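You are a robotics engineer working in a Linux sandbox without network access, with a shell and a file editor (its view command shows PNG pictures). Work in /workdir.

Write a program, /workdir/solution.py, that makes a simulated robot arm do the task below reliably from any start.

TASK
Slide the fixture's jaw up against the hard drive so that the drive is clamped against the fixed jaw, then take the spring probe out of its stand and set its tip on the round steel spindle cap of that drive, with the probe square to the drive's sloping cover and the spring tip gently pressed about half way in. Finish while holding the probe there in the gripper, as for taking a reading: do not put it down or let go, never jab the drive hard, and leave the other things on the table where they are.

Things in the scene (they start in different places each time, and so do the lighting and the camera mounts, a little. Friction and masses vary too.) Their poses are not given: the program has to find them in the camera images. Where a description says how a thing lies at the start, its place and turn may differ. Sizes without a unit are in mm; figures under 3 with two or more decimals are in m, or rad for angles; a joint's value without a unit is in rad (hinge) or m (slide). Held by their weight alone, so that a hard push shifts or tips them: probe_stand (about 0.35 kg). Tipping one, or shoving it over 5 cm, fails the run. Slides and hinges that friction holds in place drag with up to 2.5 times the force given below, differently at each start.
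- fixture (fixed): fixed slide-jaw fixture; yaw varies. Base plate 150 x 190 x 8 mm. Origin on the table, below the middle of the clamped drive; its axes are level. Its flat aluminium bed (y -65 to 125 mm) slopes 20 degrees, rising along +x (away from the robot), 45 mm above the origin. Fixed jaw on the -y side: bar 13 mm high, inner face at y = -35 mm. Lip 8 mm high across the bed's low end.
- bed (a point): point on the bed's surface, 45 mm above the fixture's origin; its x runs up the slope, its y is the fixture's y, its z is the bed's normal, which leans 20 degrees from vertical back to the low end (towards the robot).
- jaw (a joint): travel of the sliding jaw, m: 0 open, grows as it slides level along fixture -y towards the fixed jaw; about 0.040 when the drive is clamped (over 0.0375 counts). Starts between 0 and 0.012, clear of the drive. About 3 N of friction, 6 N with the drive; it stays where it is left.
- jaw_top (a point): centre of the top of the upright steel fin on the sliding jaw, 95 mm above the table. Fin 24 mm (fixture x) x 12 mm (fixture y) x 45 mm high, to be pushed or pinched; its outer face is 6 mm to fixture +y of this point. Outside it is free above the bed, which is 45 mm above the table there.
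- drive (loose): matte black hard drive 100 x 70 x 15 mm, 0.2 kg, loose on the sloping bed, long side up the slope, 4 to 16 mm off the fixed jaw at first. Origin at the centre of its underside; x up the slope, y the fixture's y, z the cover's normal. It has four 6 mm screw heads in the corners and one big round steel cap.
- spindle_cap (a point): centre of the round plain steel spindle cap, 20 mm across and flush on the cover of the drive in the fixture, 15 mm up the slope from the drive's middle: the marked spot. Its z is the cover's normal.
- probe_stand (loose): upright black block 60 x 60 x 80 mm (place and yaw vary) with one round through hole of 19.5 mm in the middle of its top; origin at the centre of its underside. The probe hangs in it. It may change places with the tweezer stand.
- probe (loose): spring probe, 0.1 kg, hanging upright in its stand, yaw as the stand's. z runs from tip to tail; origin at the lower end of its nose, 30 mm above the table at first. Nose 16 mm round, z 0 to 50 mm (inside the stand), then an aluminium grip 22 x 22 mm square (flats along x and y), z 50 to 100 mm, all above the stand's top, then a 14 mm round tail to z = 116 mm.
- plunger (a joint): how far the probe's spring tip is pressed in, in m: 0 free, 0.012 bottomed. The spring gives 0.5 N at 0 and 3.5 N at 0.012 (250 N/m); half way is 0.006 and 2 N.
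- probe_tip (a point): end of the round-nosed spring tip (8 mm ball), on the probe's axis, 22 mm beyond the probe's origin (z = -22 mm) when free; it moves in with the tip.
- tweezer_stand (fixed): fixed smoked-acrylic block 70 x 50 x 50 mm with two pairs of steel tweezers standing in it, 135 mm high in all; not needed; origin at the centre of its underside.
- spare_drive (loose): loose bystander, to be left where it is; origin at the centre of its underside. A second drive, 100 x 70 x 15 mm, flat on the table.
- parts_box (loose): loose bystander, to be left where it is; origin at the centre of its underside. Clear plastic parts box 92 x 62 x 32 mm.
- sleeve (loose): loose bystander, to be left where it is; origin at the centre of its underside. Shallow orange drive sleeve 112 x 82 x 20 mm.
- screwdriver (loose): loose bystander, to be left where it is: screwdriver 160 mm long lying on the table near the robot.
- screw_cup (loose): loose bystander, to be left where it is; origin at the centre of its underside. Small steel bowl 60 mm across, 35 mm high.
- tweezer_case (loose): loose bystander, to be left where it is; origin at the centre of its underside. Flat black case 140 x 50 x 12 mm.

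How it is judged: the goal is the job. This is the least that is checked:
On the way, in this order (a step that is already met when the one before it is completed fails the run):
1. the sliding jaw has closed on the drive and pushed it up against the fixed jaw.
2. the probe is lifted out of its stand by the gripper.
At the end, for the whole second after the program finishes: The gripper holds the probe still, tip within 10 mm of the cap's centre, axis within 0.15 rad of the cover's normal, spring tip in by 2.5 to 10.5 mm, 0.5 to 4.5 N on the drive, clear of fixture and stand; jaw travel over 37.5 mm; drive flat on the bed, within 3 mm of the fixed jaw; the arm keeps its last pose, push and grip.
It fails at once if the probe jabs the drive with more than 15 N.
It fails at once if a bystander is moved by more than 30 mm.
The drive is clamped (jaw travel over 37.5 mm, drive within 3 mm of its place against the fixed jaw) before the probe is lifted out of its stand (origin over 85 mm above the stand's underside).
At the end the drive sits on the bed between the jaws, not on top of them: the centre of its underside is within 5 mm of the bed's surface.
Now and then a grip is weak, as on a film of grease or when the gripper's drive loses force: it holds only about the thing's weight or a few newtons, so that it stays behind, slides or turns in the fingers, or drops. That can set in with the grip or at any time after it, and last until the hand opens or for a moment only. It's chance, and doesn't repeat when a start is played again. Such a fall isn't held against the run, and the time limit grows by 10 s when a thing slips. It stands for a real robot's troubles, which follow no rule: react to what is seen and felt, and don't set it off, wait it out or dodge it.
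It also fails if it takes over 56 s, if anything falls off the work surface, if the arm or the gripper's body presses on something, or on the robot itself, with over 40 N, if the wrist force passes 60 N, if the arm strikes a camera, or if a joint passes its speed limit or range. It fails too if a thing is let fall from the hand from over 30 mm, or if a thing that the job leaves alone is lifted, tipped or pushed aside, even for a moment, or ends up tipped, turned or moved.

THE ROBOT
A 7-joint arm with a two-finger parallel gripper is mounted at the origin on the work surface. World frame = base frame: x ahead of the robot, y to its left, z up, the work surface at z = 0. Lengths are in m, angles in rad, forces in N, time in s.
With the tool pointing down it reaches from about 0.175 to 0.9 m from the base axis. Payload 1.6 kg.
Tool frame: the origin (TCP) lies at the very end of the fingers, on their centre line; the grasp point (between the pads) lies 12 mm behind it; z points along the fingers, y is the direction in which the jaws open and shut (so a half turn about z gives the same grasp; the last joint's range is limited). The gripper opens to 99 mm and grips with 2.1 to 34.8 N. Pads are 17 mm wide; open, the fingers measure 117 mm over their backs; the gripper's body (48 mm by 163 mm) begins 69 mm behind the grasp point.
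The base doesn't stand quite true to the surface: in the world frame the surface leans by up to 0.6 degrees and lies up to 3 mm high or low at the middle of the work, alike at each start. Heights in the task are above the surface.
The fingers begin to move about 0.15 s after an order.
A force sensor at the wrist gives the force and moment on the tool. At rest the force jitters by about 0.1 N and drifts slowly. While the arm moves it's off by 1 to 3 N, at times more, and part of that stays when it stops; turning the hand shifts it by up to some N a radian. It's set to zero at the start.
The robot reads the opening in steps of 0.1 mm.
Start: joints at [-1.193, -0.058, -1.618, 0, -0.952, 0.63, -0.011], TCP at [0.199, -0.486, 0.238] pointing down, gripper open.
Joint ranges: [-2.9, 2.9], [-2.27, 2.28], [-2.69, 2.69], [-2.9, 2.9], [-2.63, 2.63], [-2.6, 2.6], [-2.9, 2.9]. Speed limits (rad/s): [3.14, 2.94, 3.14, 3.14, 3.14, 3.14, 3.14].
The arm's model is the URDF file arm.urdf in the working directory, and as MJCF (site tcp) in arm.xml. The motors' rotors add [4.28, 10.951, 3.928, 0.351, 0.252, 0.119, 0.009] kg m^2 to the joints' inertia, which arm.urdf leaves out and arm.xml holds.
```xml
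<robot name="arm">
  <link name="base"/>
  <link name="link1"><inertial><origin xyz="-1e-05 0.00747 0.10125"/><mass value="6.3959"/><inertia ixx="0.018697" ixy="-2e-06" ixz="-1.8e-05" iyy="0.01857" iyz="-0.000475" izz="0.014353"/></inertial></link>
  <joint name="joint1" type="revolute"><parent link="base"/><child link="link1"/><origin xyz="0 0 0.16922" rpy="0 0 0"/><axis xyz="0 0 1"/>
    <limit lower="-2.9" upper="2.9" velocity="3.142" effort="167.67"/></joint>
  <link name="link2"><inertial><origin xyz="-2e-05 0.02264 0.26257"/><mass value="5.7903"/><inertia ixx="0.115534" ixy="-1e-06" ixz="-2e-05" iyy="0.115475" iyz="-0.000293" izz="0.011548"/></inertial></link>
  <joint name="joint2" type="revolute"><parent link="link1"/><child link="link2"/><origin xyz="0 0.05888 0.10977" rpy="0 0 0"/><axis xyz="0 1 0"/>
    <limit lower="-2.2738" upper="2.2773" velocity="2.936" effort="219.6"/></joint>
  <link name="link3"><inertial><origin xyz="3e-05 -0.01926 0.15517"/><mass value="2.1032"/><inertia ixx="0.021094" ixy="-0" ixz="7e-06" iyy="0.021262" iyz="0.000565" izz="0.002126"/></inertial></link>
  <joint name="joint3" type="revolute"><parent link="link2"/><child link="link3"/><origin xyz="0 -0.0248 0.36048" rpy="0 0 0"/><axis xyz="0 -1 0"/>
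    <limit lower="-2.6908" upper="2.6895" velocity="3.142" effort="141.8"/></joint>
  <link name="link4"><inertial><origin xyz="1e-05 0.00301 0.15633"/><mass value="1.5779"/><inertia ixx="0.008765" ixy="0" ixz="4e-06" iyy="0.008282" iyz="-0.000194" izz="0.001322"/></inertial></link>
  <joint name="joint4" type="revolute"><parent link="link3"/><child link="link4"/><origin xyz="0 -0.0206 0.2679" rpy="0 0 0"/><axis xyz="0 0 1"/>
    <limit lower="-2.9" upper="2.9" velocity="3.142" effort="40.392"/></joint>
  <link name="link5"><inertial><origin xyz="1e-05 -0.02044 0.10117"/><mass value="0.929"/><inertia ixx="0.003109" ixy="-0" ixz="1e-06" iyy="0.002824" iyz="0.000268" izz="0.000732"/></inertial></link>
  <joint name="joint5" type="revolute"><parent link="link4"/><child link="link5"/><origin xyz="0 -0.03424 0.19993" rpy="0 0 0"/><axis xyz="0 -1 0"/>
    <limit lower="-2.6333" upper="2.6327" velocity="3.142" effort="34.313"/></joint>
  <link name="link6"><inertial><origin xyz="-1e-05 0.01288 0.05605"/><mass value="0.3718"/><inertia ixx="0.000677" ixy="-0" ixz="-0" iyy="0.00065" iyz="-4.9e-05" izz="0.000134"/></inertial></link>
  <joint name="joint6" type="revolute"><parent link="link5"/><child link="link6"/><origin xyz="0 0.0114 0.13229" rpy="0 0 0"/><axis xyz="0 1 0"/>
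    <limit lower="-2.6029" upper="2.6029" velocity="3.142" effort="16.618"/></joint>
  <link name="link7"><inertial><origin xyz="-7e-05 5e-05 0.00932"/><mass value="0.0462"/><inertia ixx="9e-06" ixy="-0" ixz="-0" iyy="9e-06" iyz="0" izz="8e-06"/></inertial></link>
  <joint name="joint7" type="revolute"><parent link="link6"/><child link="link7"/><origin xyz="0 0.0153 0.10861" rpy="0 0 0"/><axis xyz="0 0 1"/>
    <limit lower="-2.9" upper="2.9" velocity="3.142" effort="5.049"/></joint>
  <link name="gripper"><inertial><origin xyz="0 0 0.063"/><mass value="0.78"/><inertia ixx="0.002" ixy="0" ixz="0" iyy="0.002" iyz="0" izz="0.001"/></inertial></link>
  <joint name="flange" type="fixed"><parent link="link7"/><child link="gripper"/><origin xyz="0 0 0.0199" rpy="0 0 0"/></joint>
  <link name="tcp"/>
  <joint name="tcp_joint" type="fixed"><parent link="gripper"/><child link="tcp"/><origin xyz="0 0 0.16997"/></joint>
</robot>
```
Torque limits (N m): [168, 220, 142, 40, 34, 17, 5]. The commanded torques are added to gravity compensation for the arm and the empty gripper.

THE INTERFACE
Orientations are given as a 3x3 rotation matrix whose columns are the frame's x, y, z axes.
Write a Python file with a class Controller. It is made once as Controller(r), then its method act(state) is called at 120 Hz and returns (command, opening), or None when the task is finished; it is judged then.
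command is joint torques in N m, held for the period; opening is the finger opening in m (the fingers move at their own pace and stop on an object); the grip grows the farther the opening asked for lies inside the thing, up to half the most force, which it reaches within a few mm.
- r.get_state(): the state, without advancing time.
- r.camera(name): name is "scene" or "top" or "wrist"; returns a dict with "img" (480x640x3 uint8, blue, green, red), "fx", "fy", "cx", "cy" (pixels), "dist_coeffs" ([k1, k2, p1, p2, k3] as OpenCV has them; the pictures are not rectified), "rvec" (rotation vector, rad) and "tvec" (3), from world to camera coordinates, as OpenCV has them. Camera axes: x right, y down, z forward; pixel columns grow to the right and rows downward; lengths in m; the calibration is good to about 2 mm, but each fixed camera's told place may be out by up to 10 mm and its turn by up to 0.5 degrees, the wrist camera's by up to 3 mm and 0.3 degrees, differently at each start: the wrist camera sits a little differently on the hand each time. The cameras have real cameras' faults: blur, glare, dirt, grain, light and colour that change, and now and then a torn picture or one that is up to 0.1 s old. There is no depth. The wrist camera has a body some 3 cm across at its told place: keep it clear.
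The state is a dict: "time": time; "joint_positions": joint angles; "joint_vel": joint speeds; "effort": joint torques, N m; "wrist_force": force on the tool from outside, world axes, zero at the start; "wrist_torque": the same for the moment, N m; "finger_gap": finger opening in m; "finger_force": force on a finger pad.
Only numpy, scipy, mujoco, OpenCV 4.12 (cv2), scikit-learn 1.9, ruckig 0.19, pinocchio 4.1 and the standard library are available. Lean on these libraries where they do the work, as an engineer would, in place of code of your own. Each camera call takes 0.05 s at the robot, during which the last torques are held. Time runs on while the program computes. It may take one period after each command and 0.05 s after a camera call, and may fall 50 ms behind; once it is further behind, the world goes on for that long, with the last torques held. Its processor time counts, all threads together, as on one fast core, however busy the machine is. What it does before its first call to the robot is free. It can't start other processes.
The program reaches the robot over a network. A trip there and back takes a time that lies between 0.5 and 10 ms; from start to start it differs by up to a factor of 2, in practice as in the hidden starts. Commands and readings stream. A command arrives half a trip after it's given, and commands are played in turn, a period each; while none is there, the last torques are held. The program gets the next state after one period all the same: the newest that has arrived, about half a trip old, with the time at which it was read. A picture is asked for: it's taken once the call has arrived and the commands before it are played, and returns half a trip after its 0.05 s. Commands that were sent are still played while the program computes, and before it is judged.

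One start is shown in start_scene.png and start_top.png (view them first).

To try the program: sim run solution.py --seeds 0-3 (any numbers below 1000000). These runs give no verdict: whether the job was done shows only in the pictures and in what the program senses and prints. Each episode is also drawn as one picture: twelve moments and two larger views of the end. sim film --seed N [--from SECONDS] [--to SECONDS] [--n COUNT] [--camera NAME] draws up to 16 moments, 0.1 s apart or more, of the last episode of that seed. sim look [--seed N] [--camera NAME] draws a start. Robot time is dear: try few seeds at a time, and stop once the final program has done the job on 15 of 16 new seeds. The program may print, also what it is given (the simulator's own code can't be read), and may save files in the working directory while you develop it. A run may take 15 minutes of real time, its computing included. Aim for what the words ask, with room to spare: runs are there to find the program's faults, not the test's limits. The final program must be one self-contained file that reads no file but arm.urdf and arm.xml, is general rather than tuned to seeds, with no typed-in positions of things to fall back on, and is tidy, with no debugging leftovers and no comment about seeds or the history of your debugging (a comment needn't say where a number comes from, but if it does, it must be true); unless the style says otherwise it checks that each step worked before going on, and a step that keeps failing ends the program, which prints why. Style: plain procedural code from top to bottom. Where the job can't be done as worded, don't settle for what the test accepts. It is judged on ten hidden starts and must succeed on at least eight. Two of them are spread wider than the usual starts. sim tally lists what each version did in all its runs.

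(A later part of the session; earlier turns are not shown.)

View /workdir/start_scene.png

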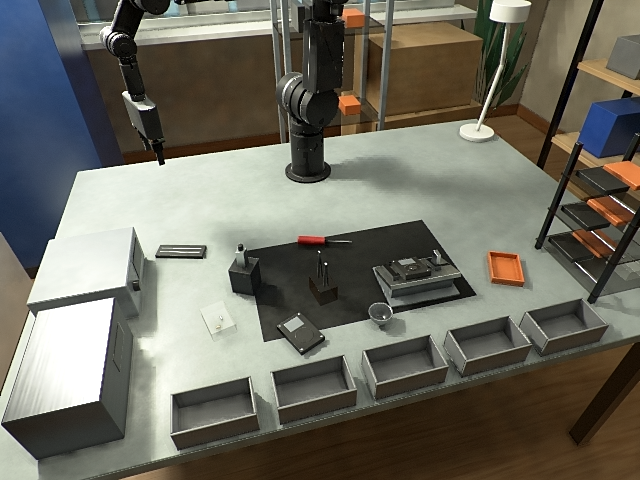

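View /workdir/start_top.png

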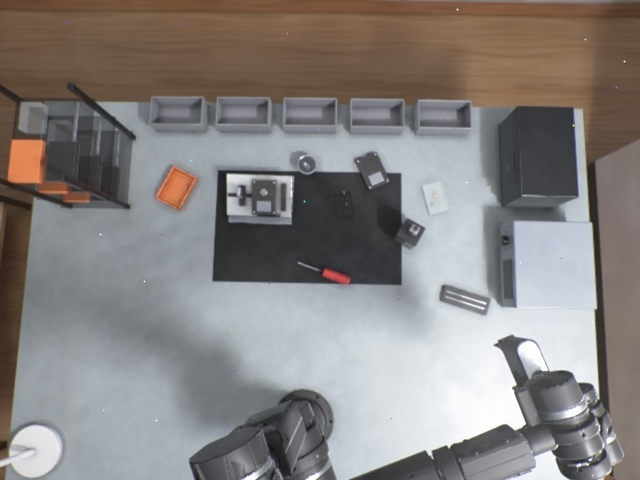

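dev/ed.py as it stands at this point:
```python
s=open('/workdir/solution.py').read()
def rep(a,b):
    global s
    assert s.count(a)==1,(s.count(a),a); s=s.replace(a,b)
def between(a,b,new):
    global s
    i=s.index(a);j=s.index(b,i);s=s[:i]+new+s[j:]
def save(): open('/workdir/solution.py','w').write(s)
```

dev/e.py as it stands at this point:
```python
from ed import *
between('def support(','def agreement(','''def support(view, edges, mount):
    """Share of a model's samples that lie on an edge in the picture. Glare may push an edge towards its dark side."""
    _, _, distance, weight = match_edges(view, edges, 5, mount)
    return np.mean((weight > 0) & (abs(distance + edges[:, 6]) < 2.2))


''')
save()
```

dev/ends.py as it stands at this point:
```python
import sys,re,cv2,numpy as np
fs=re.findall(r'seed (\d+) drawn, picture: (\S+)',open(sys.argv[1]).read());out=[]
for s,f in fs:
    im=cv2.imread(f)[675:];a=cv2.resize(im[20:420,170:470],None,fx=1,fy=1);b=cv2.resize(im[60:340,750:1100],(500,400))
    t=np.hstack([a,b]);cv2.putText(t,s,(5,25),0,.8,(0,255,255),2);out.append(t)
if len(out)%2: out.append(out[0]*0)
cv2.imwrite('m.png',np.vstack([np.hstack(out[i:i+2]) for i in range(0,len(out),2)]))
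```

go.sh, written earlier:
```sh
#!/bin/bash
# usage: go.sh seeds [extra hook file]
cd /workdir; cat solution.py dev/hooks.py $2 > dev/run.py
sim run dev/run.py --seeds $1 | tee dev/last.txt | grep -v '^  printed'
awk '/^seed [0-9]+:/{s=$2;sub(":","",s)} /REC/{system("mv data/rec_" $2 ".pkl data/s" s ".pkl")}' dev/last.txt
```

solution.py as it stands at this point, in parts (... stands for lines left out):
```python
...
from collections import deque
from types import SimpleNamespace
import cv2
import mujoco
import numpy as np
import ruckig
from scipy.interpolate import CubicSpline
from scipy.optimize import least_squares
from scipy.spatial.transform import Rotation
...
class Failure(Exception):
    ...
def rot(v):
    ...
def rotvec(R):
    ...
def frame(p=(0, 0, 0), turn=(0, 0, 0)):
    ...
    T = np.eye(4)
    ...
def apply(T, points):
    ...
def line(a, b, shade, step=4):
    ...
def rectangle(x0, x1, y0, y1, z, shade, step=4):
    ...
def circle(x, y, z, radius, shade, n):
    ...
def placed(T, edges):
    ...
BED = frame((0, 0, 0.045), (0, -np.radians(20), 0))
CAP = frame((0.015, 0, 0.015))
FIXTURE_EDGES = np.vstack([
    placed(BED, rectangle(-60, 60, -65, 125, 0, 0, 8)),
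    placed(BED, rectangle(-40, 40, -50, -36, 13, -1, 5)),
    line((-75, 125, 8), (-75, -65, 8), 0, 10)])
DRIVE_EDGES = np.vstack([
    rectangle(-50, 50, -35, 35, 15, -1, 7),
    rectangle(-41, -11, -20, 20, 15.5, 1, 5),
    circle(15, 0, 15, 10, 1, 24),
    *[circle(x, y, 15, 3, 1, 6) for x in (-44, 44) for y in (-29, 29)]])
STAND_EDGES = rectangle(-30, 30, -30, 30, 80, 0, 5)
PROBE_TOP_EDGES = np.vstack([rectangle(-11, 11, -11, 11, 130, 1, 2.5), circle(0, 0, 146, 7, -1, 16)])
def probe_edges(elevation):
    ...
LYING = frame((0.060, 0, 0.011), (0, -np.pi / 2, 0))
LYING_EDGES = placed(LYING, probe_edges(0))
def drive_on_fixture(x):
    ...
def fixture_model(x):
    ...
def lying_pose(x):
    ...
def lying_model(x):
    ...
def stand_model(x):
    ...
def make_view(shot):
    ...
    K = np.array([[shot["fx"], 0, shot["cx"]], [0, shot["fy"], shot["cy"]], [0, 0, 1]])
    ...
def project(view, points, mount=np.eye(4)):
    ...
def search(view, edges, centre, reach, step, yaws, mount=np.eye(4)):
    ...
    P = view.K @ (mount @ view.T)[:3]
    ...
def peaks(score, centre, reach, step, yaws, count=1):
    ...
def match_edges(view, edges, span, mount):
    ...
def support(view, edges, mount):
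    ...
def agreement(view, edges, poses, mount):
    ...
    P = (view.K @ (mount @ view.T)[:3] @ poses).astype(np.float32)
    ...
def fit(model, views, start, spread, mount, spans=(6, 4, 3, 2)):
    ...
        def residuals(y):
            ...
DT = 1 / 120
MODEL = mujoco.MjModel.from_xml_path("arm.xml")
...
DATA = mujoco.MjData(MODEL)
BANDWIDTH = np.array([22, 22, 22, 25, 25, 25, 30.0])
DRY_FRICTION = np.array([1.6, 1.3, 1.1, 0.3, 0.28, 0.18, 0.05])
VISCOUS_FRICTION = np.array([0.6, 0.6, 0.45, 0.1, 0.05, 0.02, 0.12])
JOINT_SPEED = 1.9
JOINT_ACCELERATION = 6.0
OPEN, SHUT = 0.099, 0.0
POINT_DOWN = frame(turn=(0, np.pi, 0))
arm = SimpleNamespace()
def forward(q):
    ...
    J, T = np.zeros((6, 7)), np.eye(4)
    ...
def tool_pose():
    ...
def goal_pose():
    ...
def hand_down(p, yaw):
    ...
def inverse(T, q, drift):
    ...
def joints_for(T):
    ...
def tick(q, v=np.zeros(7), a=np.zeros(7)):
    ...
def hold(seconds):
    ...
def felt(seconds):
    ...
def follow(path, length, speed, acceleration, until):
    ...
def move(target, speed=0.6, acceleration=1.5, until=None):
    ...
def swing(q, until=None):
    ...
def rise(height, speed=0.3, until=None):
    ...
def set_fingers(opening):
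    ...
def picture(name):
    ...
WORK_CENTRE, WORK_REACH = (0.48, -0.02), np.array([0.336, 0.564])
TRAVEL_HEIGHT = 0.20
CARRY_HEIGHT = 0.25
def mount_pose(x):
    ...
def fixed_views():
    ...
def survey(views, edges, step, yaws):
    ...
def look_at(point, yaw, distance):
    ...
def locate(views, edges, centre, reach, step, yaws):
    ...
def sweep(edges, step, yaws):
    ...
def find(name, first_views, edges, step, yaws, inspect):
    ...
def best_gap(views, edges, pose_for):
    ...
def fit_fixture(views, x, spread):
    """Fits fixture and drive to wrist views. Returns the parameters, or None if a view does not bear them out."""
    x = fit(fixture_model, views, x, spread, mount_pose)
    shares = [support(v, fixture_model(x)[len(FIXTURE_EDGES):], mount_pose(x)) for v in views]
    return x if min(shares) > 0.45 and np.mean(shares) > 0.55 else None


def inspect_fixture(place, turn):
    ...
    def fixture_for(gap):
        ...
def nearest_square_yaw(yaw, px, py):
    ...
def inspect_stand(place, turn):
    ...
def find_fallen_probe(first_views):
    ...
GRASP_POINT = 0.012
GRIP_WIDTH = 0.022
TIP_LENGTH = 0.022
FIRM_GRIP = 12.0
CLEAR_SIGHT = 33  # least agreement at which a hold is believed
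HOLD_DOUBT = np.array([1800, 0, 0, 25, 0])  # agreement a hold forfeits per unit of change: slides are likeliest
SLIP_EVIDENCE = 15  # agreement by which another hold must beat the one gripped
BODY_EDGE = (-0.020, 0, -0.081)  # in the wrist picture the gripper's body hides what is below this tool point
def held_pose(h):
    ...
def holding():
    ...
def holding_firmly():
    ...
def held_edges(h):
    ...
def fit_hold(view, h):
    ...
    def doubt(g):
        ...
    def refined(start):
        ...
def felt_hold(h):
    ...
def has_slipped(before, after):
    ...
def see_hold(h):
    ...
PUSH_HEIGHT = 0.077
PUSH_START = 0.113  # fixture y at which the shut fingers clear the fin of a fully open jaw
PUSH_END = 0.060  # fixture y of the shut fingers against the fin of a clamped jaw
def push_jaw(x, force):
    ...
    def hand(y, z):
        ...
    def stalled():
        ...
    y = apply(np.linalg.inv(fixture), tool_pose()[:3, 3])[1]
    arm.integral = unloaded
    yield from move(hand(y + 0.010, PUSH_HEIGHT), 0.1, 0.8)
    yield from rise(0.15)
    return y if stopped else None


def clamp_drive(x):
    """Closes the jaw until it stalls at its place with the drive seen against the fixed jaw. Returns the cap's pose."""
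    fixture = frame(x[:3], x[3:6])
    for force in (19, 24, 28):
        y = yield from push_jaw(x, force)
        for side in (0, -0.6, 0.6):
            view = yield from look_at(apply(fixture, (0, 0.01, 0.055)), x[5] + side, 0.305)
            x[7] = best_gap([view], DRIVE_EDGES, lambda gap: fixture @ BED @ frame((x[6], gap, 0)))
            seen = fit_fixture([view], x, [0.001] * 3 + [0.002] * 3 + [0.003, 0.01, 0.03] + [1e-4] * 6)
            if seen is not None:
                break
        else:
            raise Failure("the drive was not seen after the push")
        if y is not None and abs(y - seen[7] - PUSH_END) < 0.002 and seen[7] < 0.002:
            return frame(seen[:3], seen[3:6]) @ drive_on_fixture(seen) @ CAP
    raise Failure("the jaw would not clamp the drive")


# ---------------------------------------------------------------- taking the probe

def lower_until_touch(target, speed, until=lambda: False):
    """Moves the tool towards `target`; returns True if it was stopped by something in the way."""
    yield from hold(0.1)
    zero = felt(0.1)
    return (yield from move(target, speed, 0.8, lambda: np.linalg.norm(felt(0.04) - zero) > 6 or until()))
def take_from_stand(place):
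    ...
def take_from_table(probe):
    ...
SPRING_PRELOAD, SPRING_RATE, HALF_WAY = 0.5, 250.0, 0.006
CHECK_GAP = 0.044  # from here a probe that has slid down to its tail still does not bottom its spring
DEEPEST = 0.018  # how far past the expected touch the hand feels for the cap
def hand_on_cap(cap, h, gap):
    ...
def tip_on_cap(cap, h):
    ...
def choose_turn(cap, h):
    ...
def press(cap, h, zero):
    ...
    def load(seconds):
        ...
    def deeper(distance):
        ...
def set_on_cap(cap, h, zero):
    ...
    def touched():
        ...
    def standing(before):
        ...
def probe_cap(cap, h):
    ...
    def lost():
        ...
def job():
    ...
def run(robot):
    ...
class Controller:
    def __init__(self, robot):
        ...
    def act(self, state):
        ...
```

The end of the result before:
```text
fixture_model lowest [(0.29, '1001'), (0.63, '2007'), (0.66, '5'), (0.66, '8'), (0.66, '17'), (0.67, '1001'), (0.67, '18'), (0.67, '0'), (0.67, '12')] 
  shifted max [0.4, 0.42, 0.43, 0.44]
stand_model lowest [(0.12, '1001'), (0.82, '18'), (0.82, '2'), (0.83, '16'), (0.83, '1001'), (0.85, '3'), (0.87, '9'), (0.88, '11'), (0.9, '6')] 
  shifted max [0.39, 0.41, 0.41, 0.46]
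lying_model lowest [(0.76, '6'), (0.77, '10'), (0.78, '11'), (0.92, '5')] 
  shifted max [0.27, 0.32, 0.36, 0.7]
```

```bash
cd /workdir; cat > dev/e.py <<'E'
from ed import *
rep("min(shares) > 0.45 and np.mean(shares) > 0.55","min(shares) > 0.4 and np.mean(shares) > 0.52")
between('def clamp_drive','# ---------------------------------------------------------------- taking','''def see_drive(x):
    """The fixture's parameters with the drive as it lies now, or None if the pictures are too poor."""
    fixture, x = frame(x[:3], x[3:6]), x.copy()
    for side in (0, -0.6, 0.6):
        view = yield from look_at(apply(fixture, (0, 0.01, 0.055)), x[5] + side, 0.305)
        x[7] = best_gap([view], DRIVE_EDGES, lambda gap: fixture @ BED @ frame((x[6], gap, 0)))
        seen = fit_fixture([view], x, [0.001] * 3 + [0.002] * 3 + [0.003, 0.01, 0.03] + [1e-4] * 6)
        if seen is not None:
            return seen
    return None


def clamp_drive(x):
    """Closes the jaw until it stalls at its place, with the drive against the fixed jaw. Returns the cap's pose."""
    for force in (19, 24, 28):
        y = yield from push_jaw(x, force)
        if y is None:
            continue
        seen = yield from see_drive(x)
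        if seen is None:
            print("The drive cannot be seen clearly; judging the clamp by where the jaw stalled.")
            seen = np.r_[x[:7], 0, 0]
        if abs(y - seen[7] - PUSH_END) < 0.002 and seen[7] < 0.002:
            return frame(seen[:3], seen[3:6]) @ drive_on_fixture(seen) @ CAP
    raise Failure("the jaw would not clamp the drive")


''')
save()
E
python3 dev/e.py; awk 'length>120' solution.py; sim run solution.py --seeds 2007 | grep -v -e printed -e drawn | sed 's/(forces smoothed.*limit)//'; sim run solution.py --seeds 3000-3007 | tee dev/f3.txt | grep -v -e printed -e drawn | sed 's/(forces smoothed.*limit)//'; python3 dev/ends.py dev/f3.txt
```

View /workdir/m.png

```text
seed 2007: ran (23.75 s, 0.69 s of it while the program computed)
  peaks : {'wrist_N': 21.07, 'joint_speed': 0.61}
    Probe: 1.9 N, spring in 5.4 mm by feel and 5.4 mm by sight, tip 0.5 mm off centre, 0.00 rad off square.
    Done: the drive is clamped and the probe is held on its cap.
1 run
seed 3000: ran (24.13 s, 0.72 s of it while the program computed)
  peaks : {'wrist_N': 21.18, 'joint_speed': 0.61}
    Probe: 2.2 N, spring in 6.7 mm by feel and 6.3 mm by sight, tip 0.4 mm off centre, 0.00 rad off square.
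    Done: the drive is clamped and the probe is held on its cap.
seed 3001: ran (23.14 s, 0.72 s of it while the program computed)
  peaks : {'wrist_N': 21.3, 'joint_speed': 0.61}
    Probe: 1.9 N, spring in 5.7 mm by feel and 7.1 mm by sight, tip 0.4 mm off centre, 0.00 rad off square.
    Done: the drive is clamped and the probe is held on its cap.
seed 3002: ran (23.96 s, 0.69 s of it while the program computed)
  peaks : {'wrist_N': 20.74, 'joint_speed': 0.61}
    Probe: 2.0 N, spring in 5.9 mm by feel and 7.4 mm by sight, tip 0.3 mm off centre, 0.00 rad off square.
    Done: the drive is clamped and the probe is held on its cap.
seed 3003: ran (23.93 s, 0.71 s of it while the program computed)
  peaks : {'wrist_N': 20.85, 'joint_speed': 0.61}
    Probe: 2.2 N, spring in 6.7 mm by feel and 7.3 mm by sight, tip 0.5 mm off centre, 0.00 rad off square.
    Done: the drive is clamped and the probe is held on its cap.
seed 3004: ran (23.92 s, 0.71 s of it while the program computed)
  peaks : {'wrist_N': 21.14, 'joint_speed': 0.61}
    Probe: 1.8 N, spring in 5.3 mm by feel and 5.2 mm by sight, tip 0.4 mm off centre, 0.00 rad off square.
    Done: the drive is clamped and the probe is held on its cap.
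seed 3005: ran (25.02 s, 0.73 s of it while the program computed)
  peaks : {'wrist_N': 21.31, 'joint_speed': 0.61}
    Probe: 1.9 N, spring in 5.7 mm by feel and 7.7 mm by sight, tip 0.6 mm off centre, 0.01 rad off square.
    Done: the drive is clamped and the probe is held on its cap.
seed 3006: ran (24.08 s, 0.72 s of it while the program computed)
  peaks : {'wrist_N': 21.6, 'joint_speed': 0.61}
    Probe: 2.0 N, spring in 5.8 mm by feel and 7.1 mm by sight, tip 0.6 mm off centre, 0.00 rad off square.
    Done: the drive is clamped and the probe is held on its cap.
seed 3007: ran (23.99 s, 0.73 s of it while the program computed)
  peaks : {'wrist_N': 21.32, 'joint_speed': 0.61}
    Probe: 1.9 N, spring in 5.6 mm by feel and 5.4 mm by sight, tip 0.1 mm off centre, 0.00 rad off square.
    Done: the drive is clamped and the probe is held on its cap.
8 run
```

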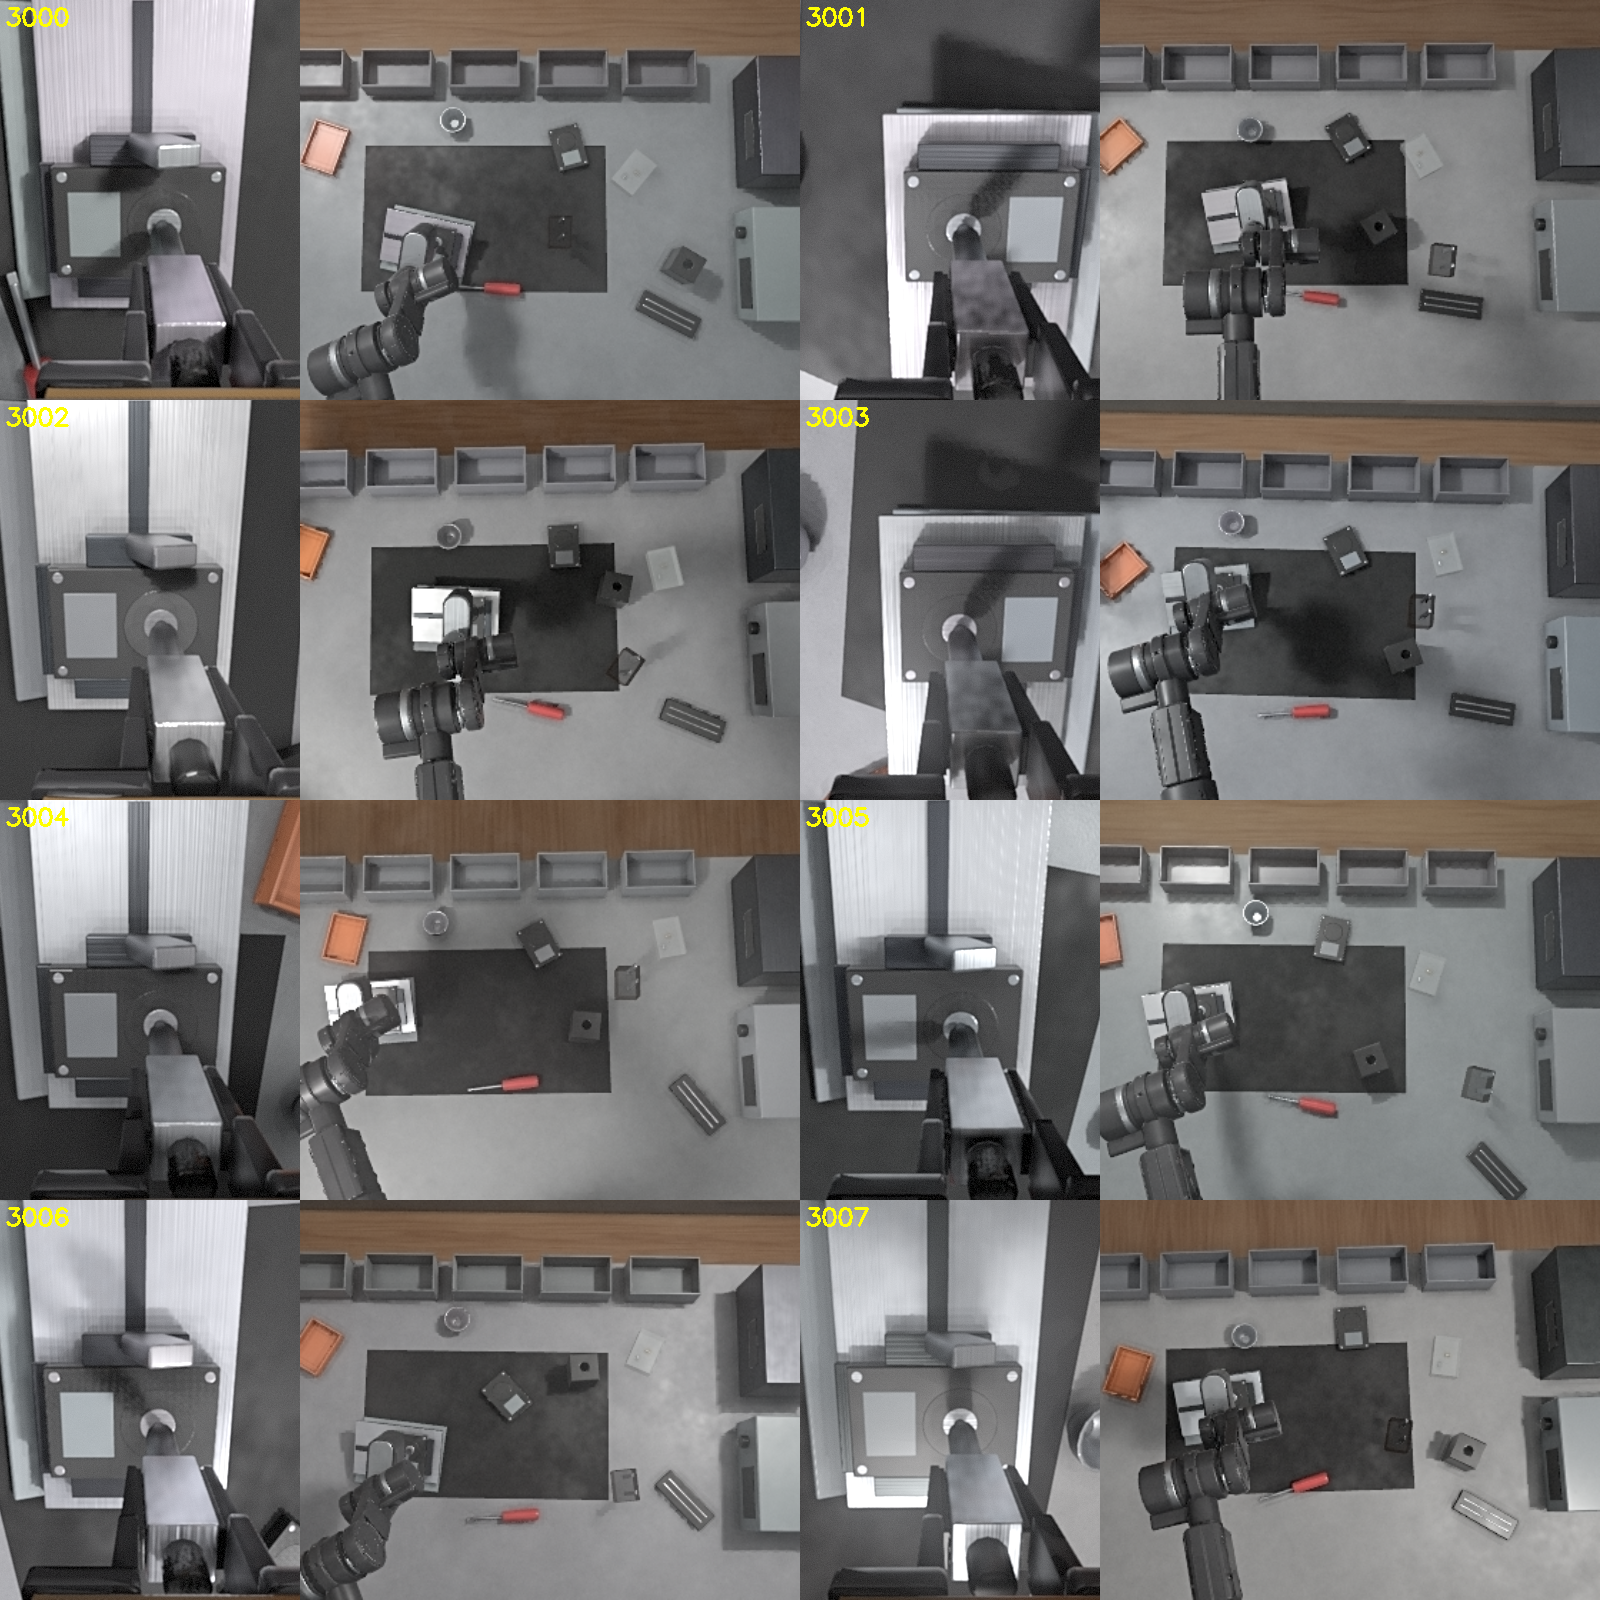

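```bash
cd /workdir; cat > dev/x.py <<'E'

LOOSE=dict(t=None)
_C2=Controller
class Controller(_C2):
    def act(self,state):
        if LOOSE['t'] is None and 0.02<state['finger_gap']<0.023 and state['finger_force']>15: LOOSE['t']=state['time']+0.85
        on=LOOSE['t'] and 0<state['time']-LOOSE['t']<0.3
        if LOOSE['t'] and 0<state['time']-LOOSE['t']<0.55: state=dict(state,finger_force=17.4)
        out=_C2.act(self,state)
        return (out[0],0.0235) if out and on else out
E
dev/go.sh 19 dev/x.py | grep -v _model
```

```text
seed 19: ran (30.1 s, 0.84 s of it while the program computed)
  peaks (forces smoothed over 0.04 s; joint_speed as a share of its limit): {'wrist_N': 22.04, 'joint_speed': 0.61}
    push 0.0600950096776845
    15.3 hold [-0.6  0.1 66.5 -7.8  0.7] [42, 32, 42, 37, 44, 40, 42] gap 21.9 ff 17.4
    The probe was not held firmly; letting go to grip it again.
    21.6 hold [-0.6  0.2 66.5 -9.3  0.9] [44, 33, 41, 37, 47, 44, 44] gap 21.9 ff 17.4
    24.9 hold [-0.8  0.1 66.6 -4.   0.1] [46, 31, 42, 36, 58, 60, 46] gap 21.9 ff 17.4
    26.5 hold [-0.9  0.  66.6 -5.5  0.5] [57, 46, 40, 61, 66, 61, 58] gap 21.9 ff 17.4
    28.5 hold [-1.   0.  66.7 -8.1  0.3] [58, 38, 50, 65, 60, 60, 58] gap 21.9 ff 17.4
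    Probe: 2.1 N, spring in 6.3 mm by feel and 5.6 mm by sight, tip 0.6 mm off centre, 0.00 rad off square.
    Done: the drive is clamped and the probe is held on its cap.
    REC 4516abc1
seed 19 drawn, picture: /workdir/pics/film_77_19.png
1 run
```

```bash
cd /workdir; sim run solution.py --seeds 3008-3015 | tee dev/f4.txt | grep -v -e printed -e drawn | sed 's/(forces smoothed.*limit)//'; python3 dev/ends.py dev/f4.txt; sim tally solution.py; sim look --seed 3006 --camera top
```

View /workdir/m.png

```text
seed 3008: ran (23.54 s, 0.74 s of it while the program computed)
  peaks : {'wrist_N': 20.57, 'joint_speed': 0.61}
    Probe: 2.0 N, spring in 5.9 mm by feel and 7.8 mm by sight, tip 0.2 mm off centre, 0.00 rad off square.
    Done: the drive is clamped and the probe is held on its cap.
seed 3009: ran (24.37 s, 0.74 s of it while the program computed)
  peaks : {'wrist_N': 22.12, 'joint_speed': 0.61}
    Probe: 2.2 N, spring in 6.7 mm by feel and 9.2 mm by sight, tip 0.6 mm off centre, 0.01 rad off square.
    Done: the drive is clamped and the probe is held on its cap.
seed 3010: ran (24.13 s, 0.73 s of it while the program computed)
  peaks : {'wrist_N': 21.94, 'joint_speed': 0.61}
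    Probe: 2.1 N, spring in 6.3 mm by feel and 6.5 mm by sight, tip 0.1 mm off centre, 0.00 rad off square.
    Done: the drive is clamped and the probe is held on its cap.
seed 3011: ran (24.11 s, 0.74 s of it while the program computed)
  peaks : {'wrist_N': 20.91, 'joint_speed': 0.61}
    Probe: 1.9 N, spring in 5.6 mm by feel and 7.0 mm by sight, tip 0.2 mm off centre, 0.00 rad off square.
    Done: the drive is clamped and the probe is held on its cap.
seed 3012: ran (24.01 s, 0.71 s of it while the program computed)
  peaks : {'wrist_N': 22.04, 'joint_speed': 0.61}
    Probe: 1.9 N, spring in 5.8 mm by feel and 6.8 mm by sight, tip 0.3 mm off centre, 0.00 rad off square.
    Done: the drive is clamped and the probe is held on its cap.
seed 3013: ran (23.49 s, 0.69 s of it while the program computed)
  peaks : {'wrist_N': 22.54, 'joint_speed': 0.61}
    Probe: 2.1 N, spring in 6.6 mm by feel and 6.9 mm by sight, tip 0.4 mm off centre, 0.00 rad off square.
    Done: the drive is clamped and the probe is held on its cap.
seed 3014: ran (23.97 s, 0.92 s of it while the program computed)
  peaks : {'wrist_N': 21.54, 'joint_speed': 0.61}
    Probe: 1.9 N, spring in 5.5 mm by feel and 6.5 mm by sight, tip 0.4 mm off centre, 0.00 rad off square.
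    Done: the drive is clamped and the probe is held on its cap.
seed 3015: ran (23.32 s, 0.93 s of it while the program computed)
  peaks : {'wrist_N': 20.53, 'joint_speed': 0.61}
    Probe: 2.0 N, spring in 6.0 mm by feel and 6.3 mm by sight, tip 0.9 mm off centre, 0.01 rad off square.
    Done: the drive is clamped and the probe is held on its cap.
8 run
versions 1-5: 32 runs
version 6, dev/run.py: 3 runs, on seeds 4-6; peak wrist force 22 N, highest fall 116 mm, largest shift of a thing to be left alone 28 mm
version 7, dev/run.py: 3 runs, on seeds 7-9; peak wrist force 22 N, highest fall 0 mm, largest shift of a thing to be left alone 0 mm
version 8, dev/run.py: 3 runs, on seeds 10-12; peak wrist force 40 N, highest fall 117 mm, largest shift of a thing to be left alone 0 mm
version 9, dev/run.py: 1 runs, on seeds 10; peak wrist force 21 N, highest fall 54 mm, largest shift of a thing to be left alone 13 mm
version 10, dev/run.py: 6 runs, on seeds 13-18; peak wrist force 22 N, highest fall 0 mm, largest shift of a thing to be left alone 0 mm
version 11, solution.py: 8 runs, on seeds 1000-1007; peak wrist force 22 N, highest fall 0 mm, largest shift of a thing to be left alone 0 mm
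version 12, dev/run.py: 1 runs, on seeds 1001; peak wrist force 21 N, highest fall 0 mm, largest shift of a thing to be left alone 0 mm
version 13, dev/run.py: 1 runs, on seeds 1001; peak wrist force 21 N, highest fall 0 mm, largest shift of a thing to be left alone 0 mm
version 14, solution.py: 8 runs, on seeds 2000-2007; peak wrist force 21 N, highest fall 0 mm, largest shift of a thing to be left alone 0 mm
version 15, dev/run.py: 1 runs, on seeds 2007; peak wrist force 20 N, highest fall 0 mm, largest shift of a thing to be left alone 0 mm
version 16, solution.py as it stands: 17 runs, on seeds 2007,3000-3015; peak wrist force 22 N, highest fall 0 mm, largest shift of a thing to be left alone 0 mm
version 17, dev/run.py: 1 runs, on seeds 19; peak wrist force 22 N, highest fall 22 mm, largest shift of a thing to be left alone 0 mm
picture: /workdir/pics/look_8.png
```

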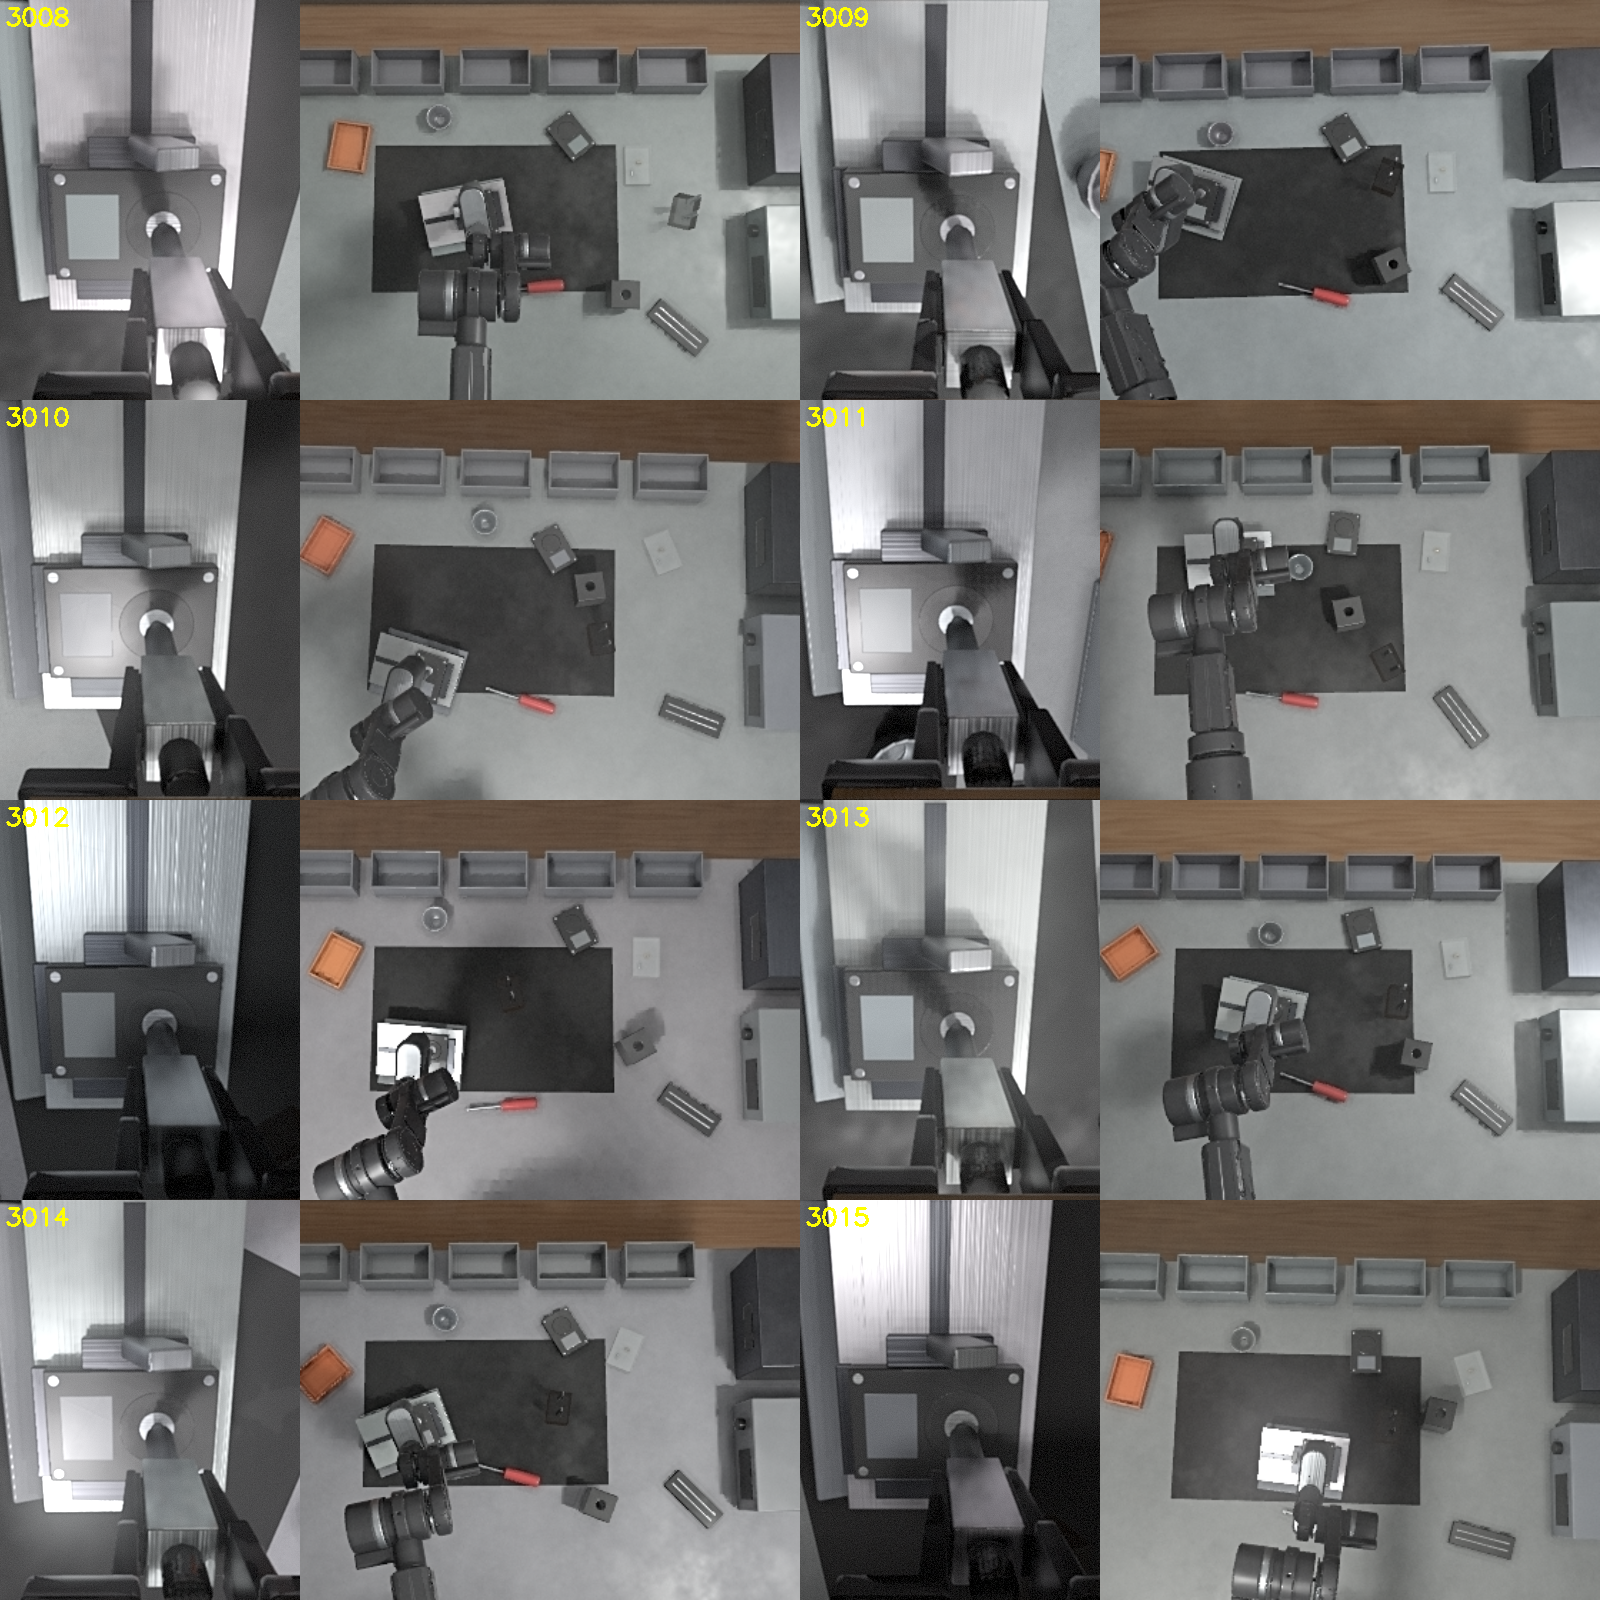

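```bash
cd /workdir; python3 - <<'E'
import ast,re
s=open('solution.py').read();t=ast.parse(s)
names=[n.name for n in t.body if isinstance(n,(ast.FunctionDef,ast.ClassDef))]+re.findall(r'^([A-Z_]+)\b',s,re.M)
print('unused:',[n for n in set(names) if len(re.findall(r'\b'+n+r'\b',s))<2],'lines',s.count('\n'))
E
grep -n -i -E 'seed|debug|pickle|open\(' solution.py; sed -n '/^def job/,$p' solution.py
```

```text
unused: ['Controller'] lines 932
def job():
    first_views = yield from fixed_views()
    fixture = yield from find("fixture", first_views, fixture_model([0, 0, 0, 0, 0, 0, 0, 0.01, 0])[::2], 0.004,
                              np.radians(np.arange(-56, 57, 8)), inspect_fixture)
    cap = yield from clamp_drive(fixture)
    stand = yield from find("probe", first_views, stand_model(np.zeros(9)), 0.002,
                            np.radians(np.arange(0, 90, 11.25)), inspect_stand)
    for _ in range(5):
        if stand:
            h = yield from take_from_stand(stand)
        else:
            h = yield from take_from_table((yield from find_fallen_probe(first_views)))
        if h is not None:
            if (yield from probe_cap(cap, h)):
                print("Done: the drive is clamped and the probe is held on its cap.")
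                return
            print("The probe slipped out of the hand; looking for it.")
            yield from rise(CARRY_HEIGHT)
        over_stand = stand and np.linalg.norm(goal_pose()[:2, 3] - stand[:2]) < 0.05
        stand = (yield from inspect_stand(stand, 0.8)) if over_stand else None
    raise Failure("the probe keeps slipping out of the hand")


def run(robot):
    arm.robot, arm.state = robot, (yield)
    arm.q = np.array(arm.state["joint_positions"])
    arm.posture = arm.q.copy()
    arm.integral, arm.opening, arm.mount = np.zeros(7), OPEN, np.zeros(6)
    arm.forces = deque(maxlen=60)
    view = yield from picture("wrist")
    arm.camera = np.linalg.inv(view.T @ view.tool)
    try:
        yield from job()
    except Failure as reason:
        print(f"Stopped: {reason}.")


class Controller:
    def __init__(self, robot):
        self.steps = run(robot)
        next(self.steps)

    def act(self, state):
        try:
            return self.steps.send(state)
        except StopIteration:
            return None
```

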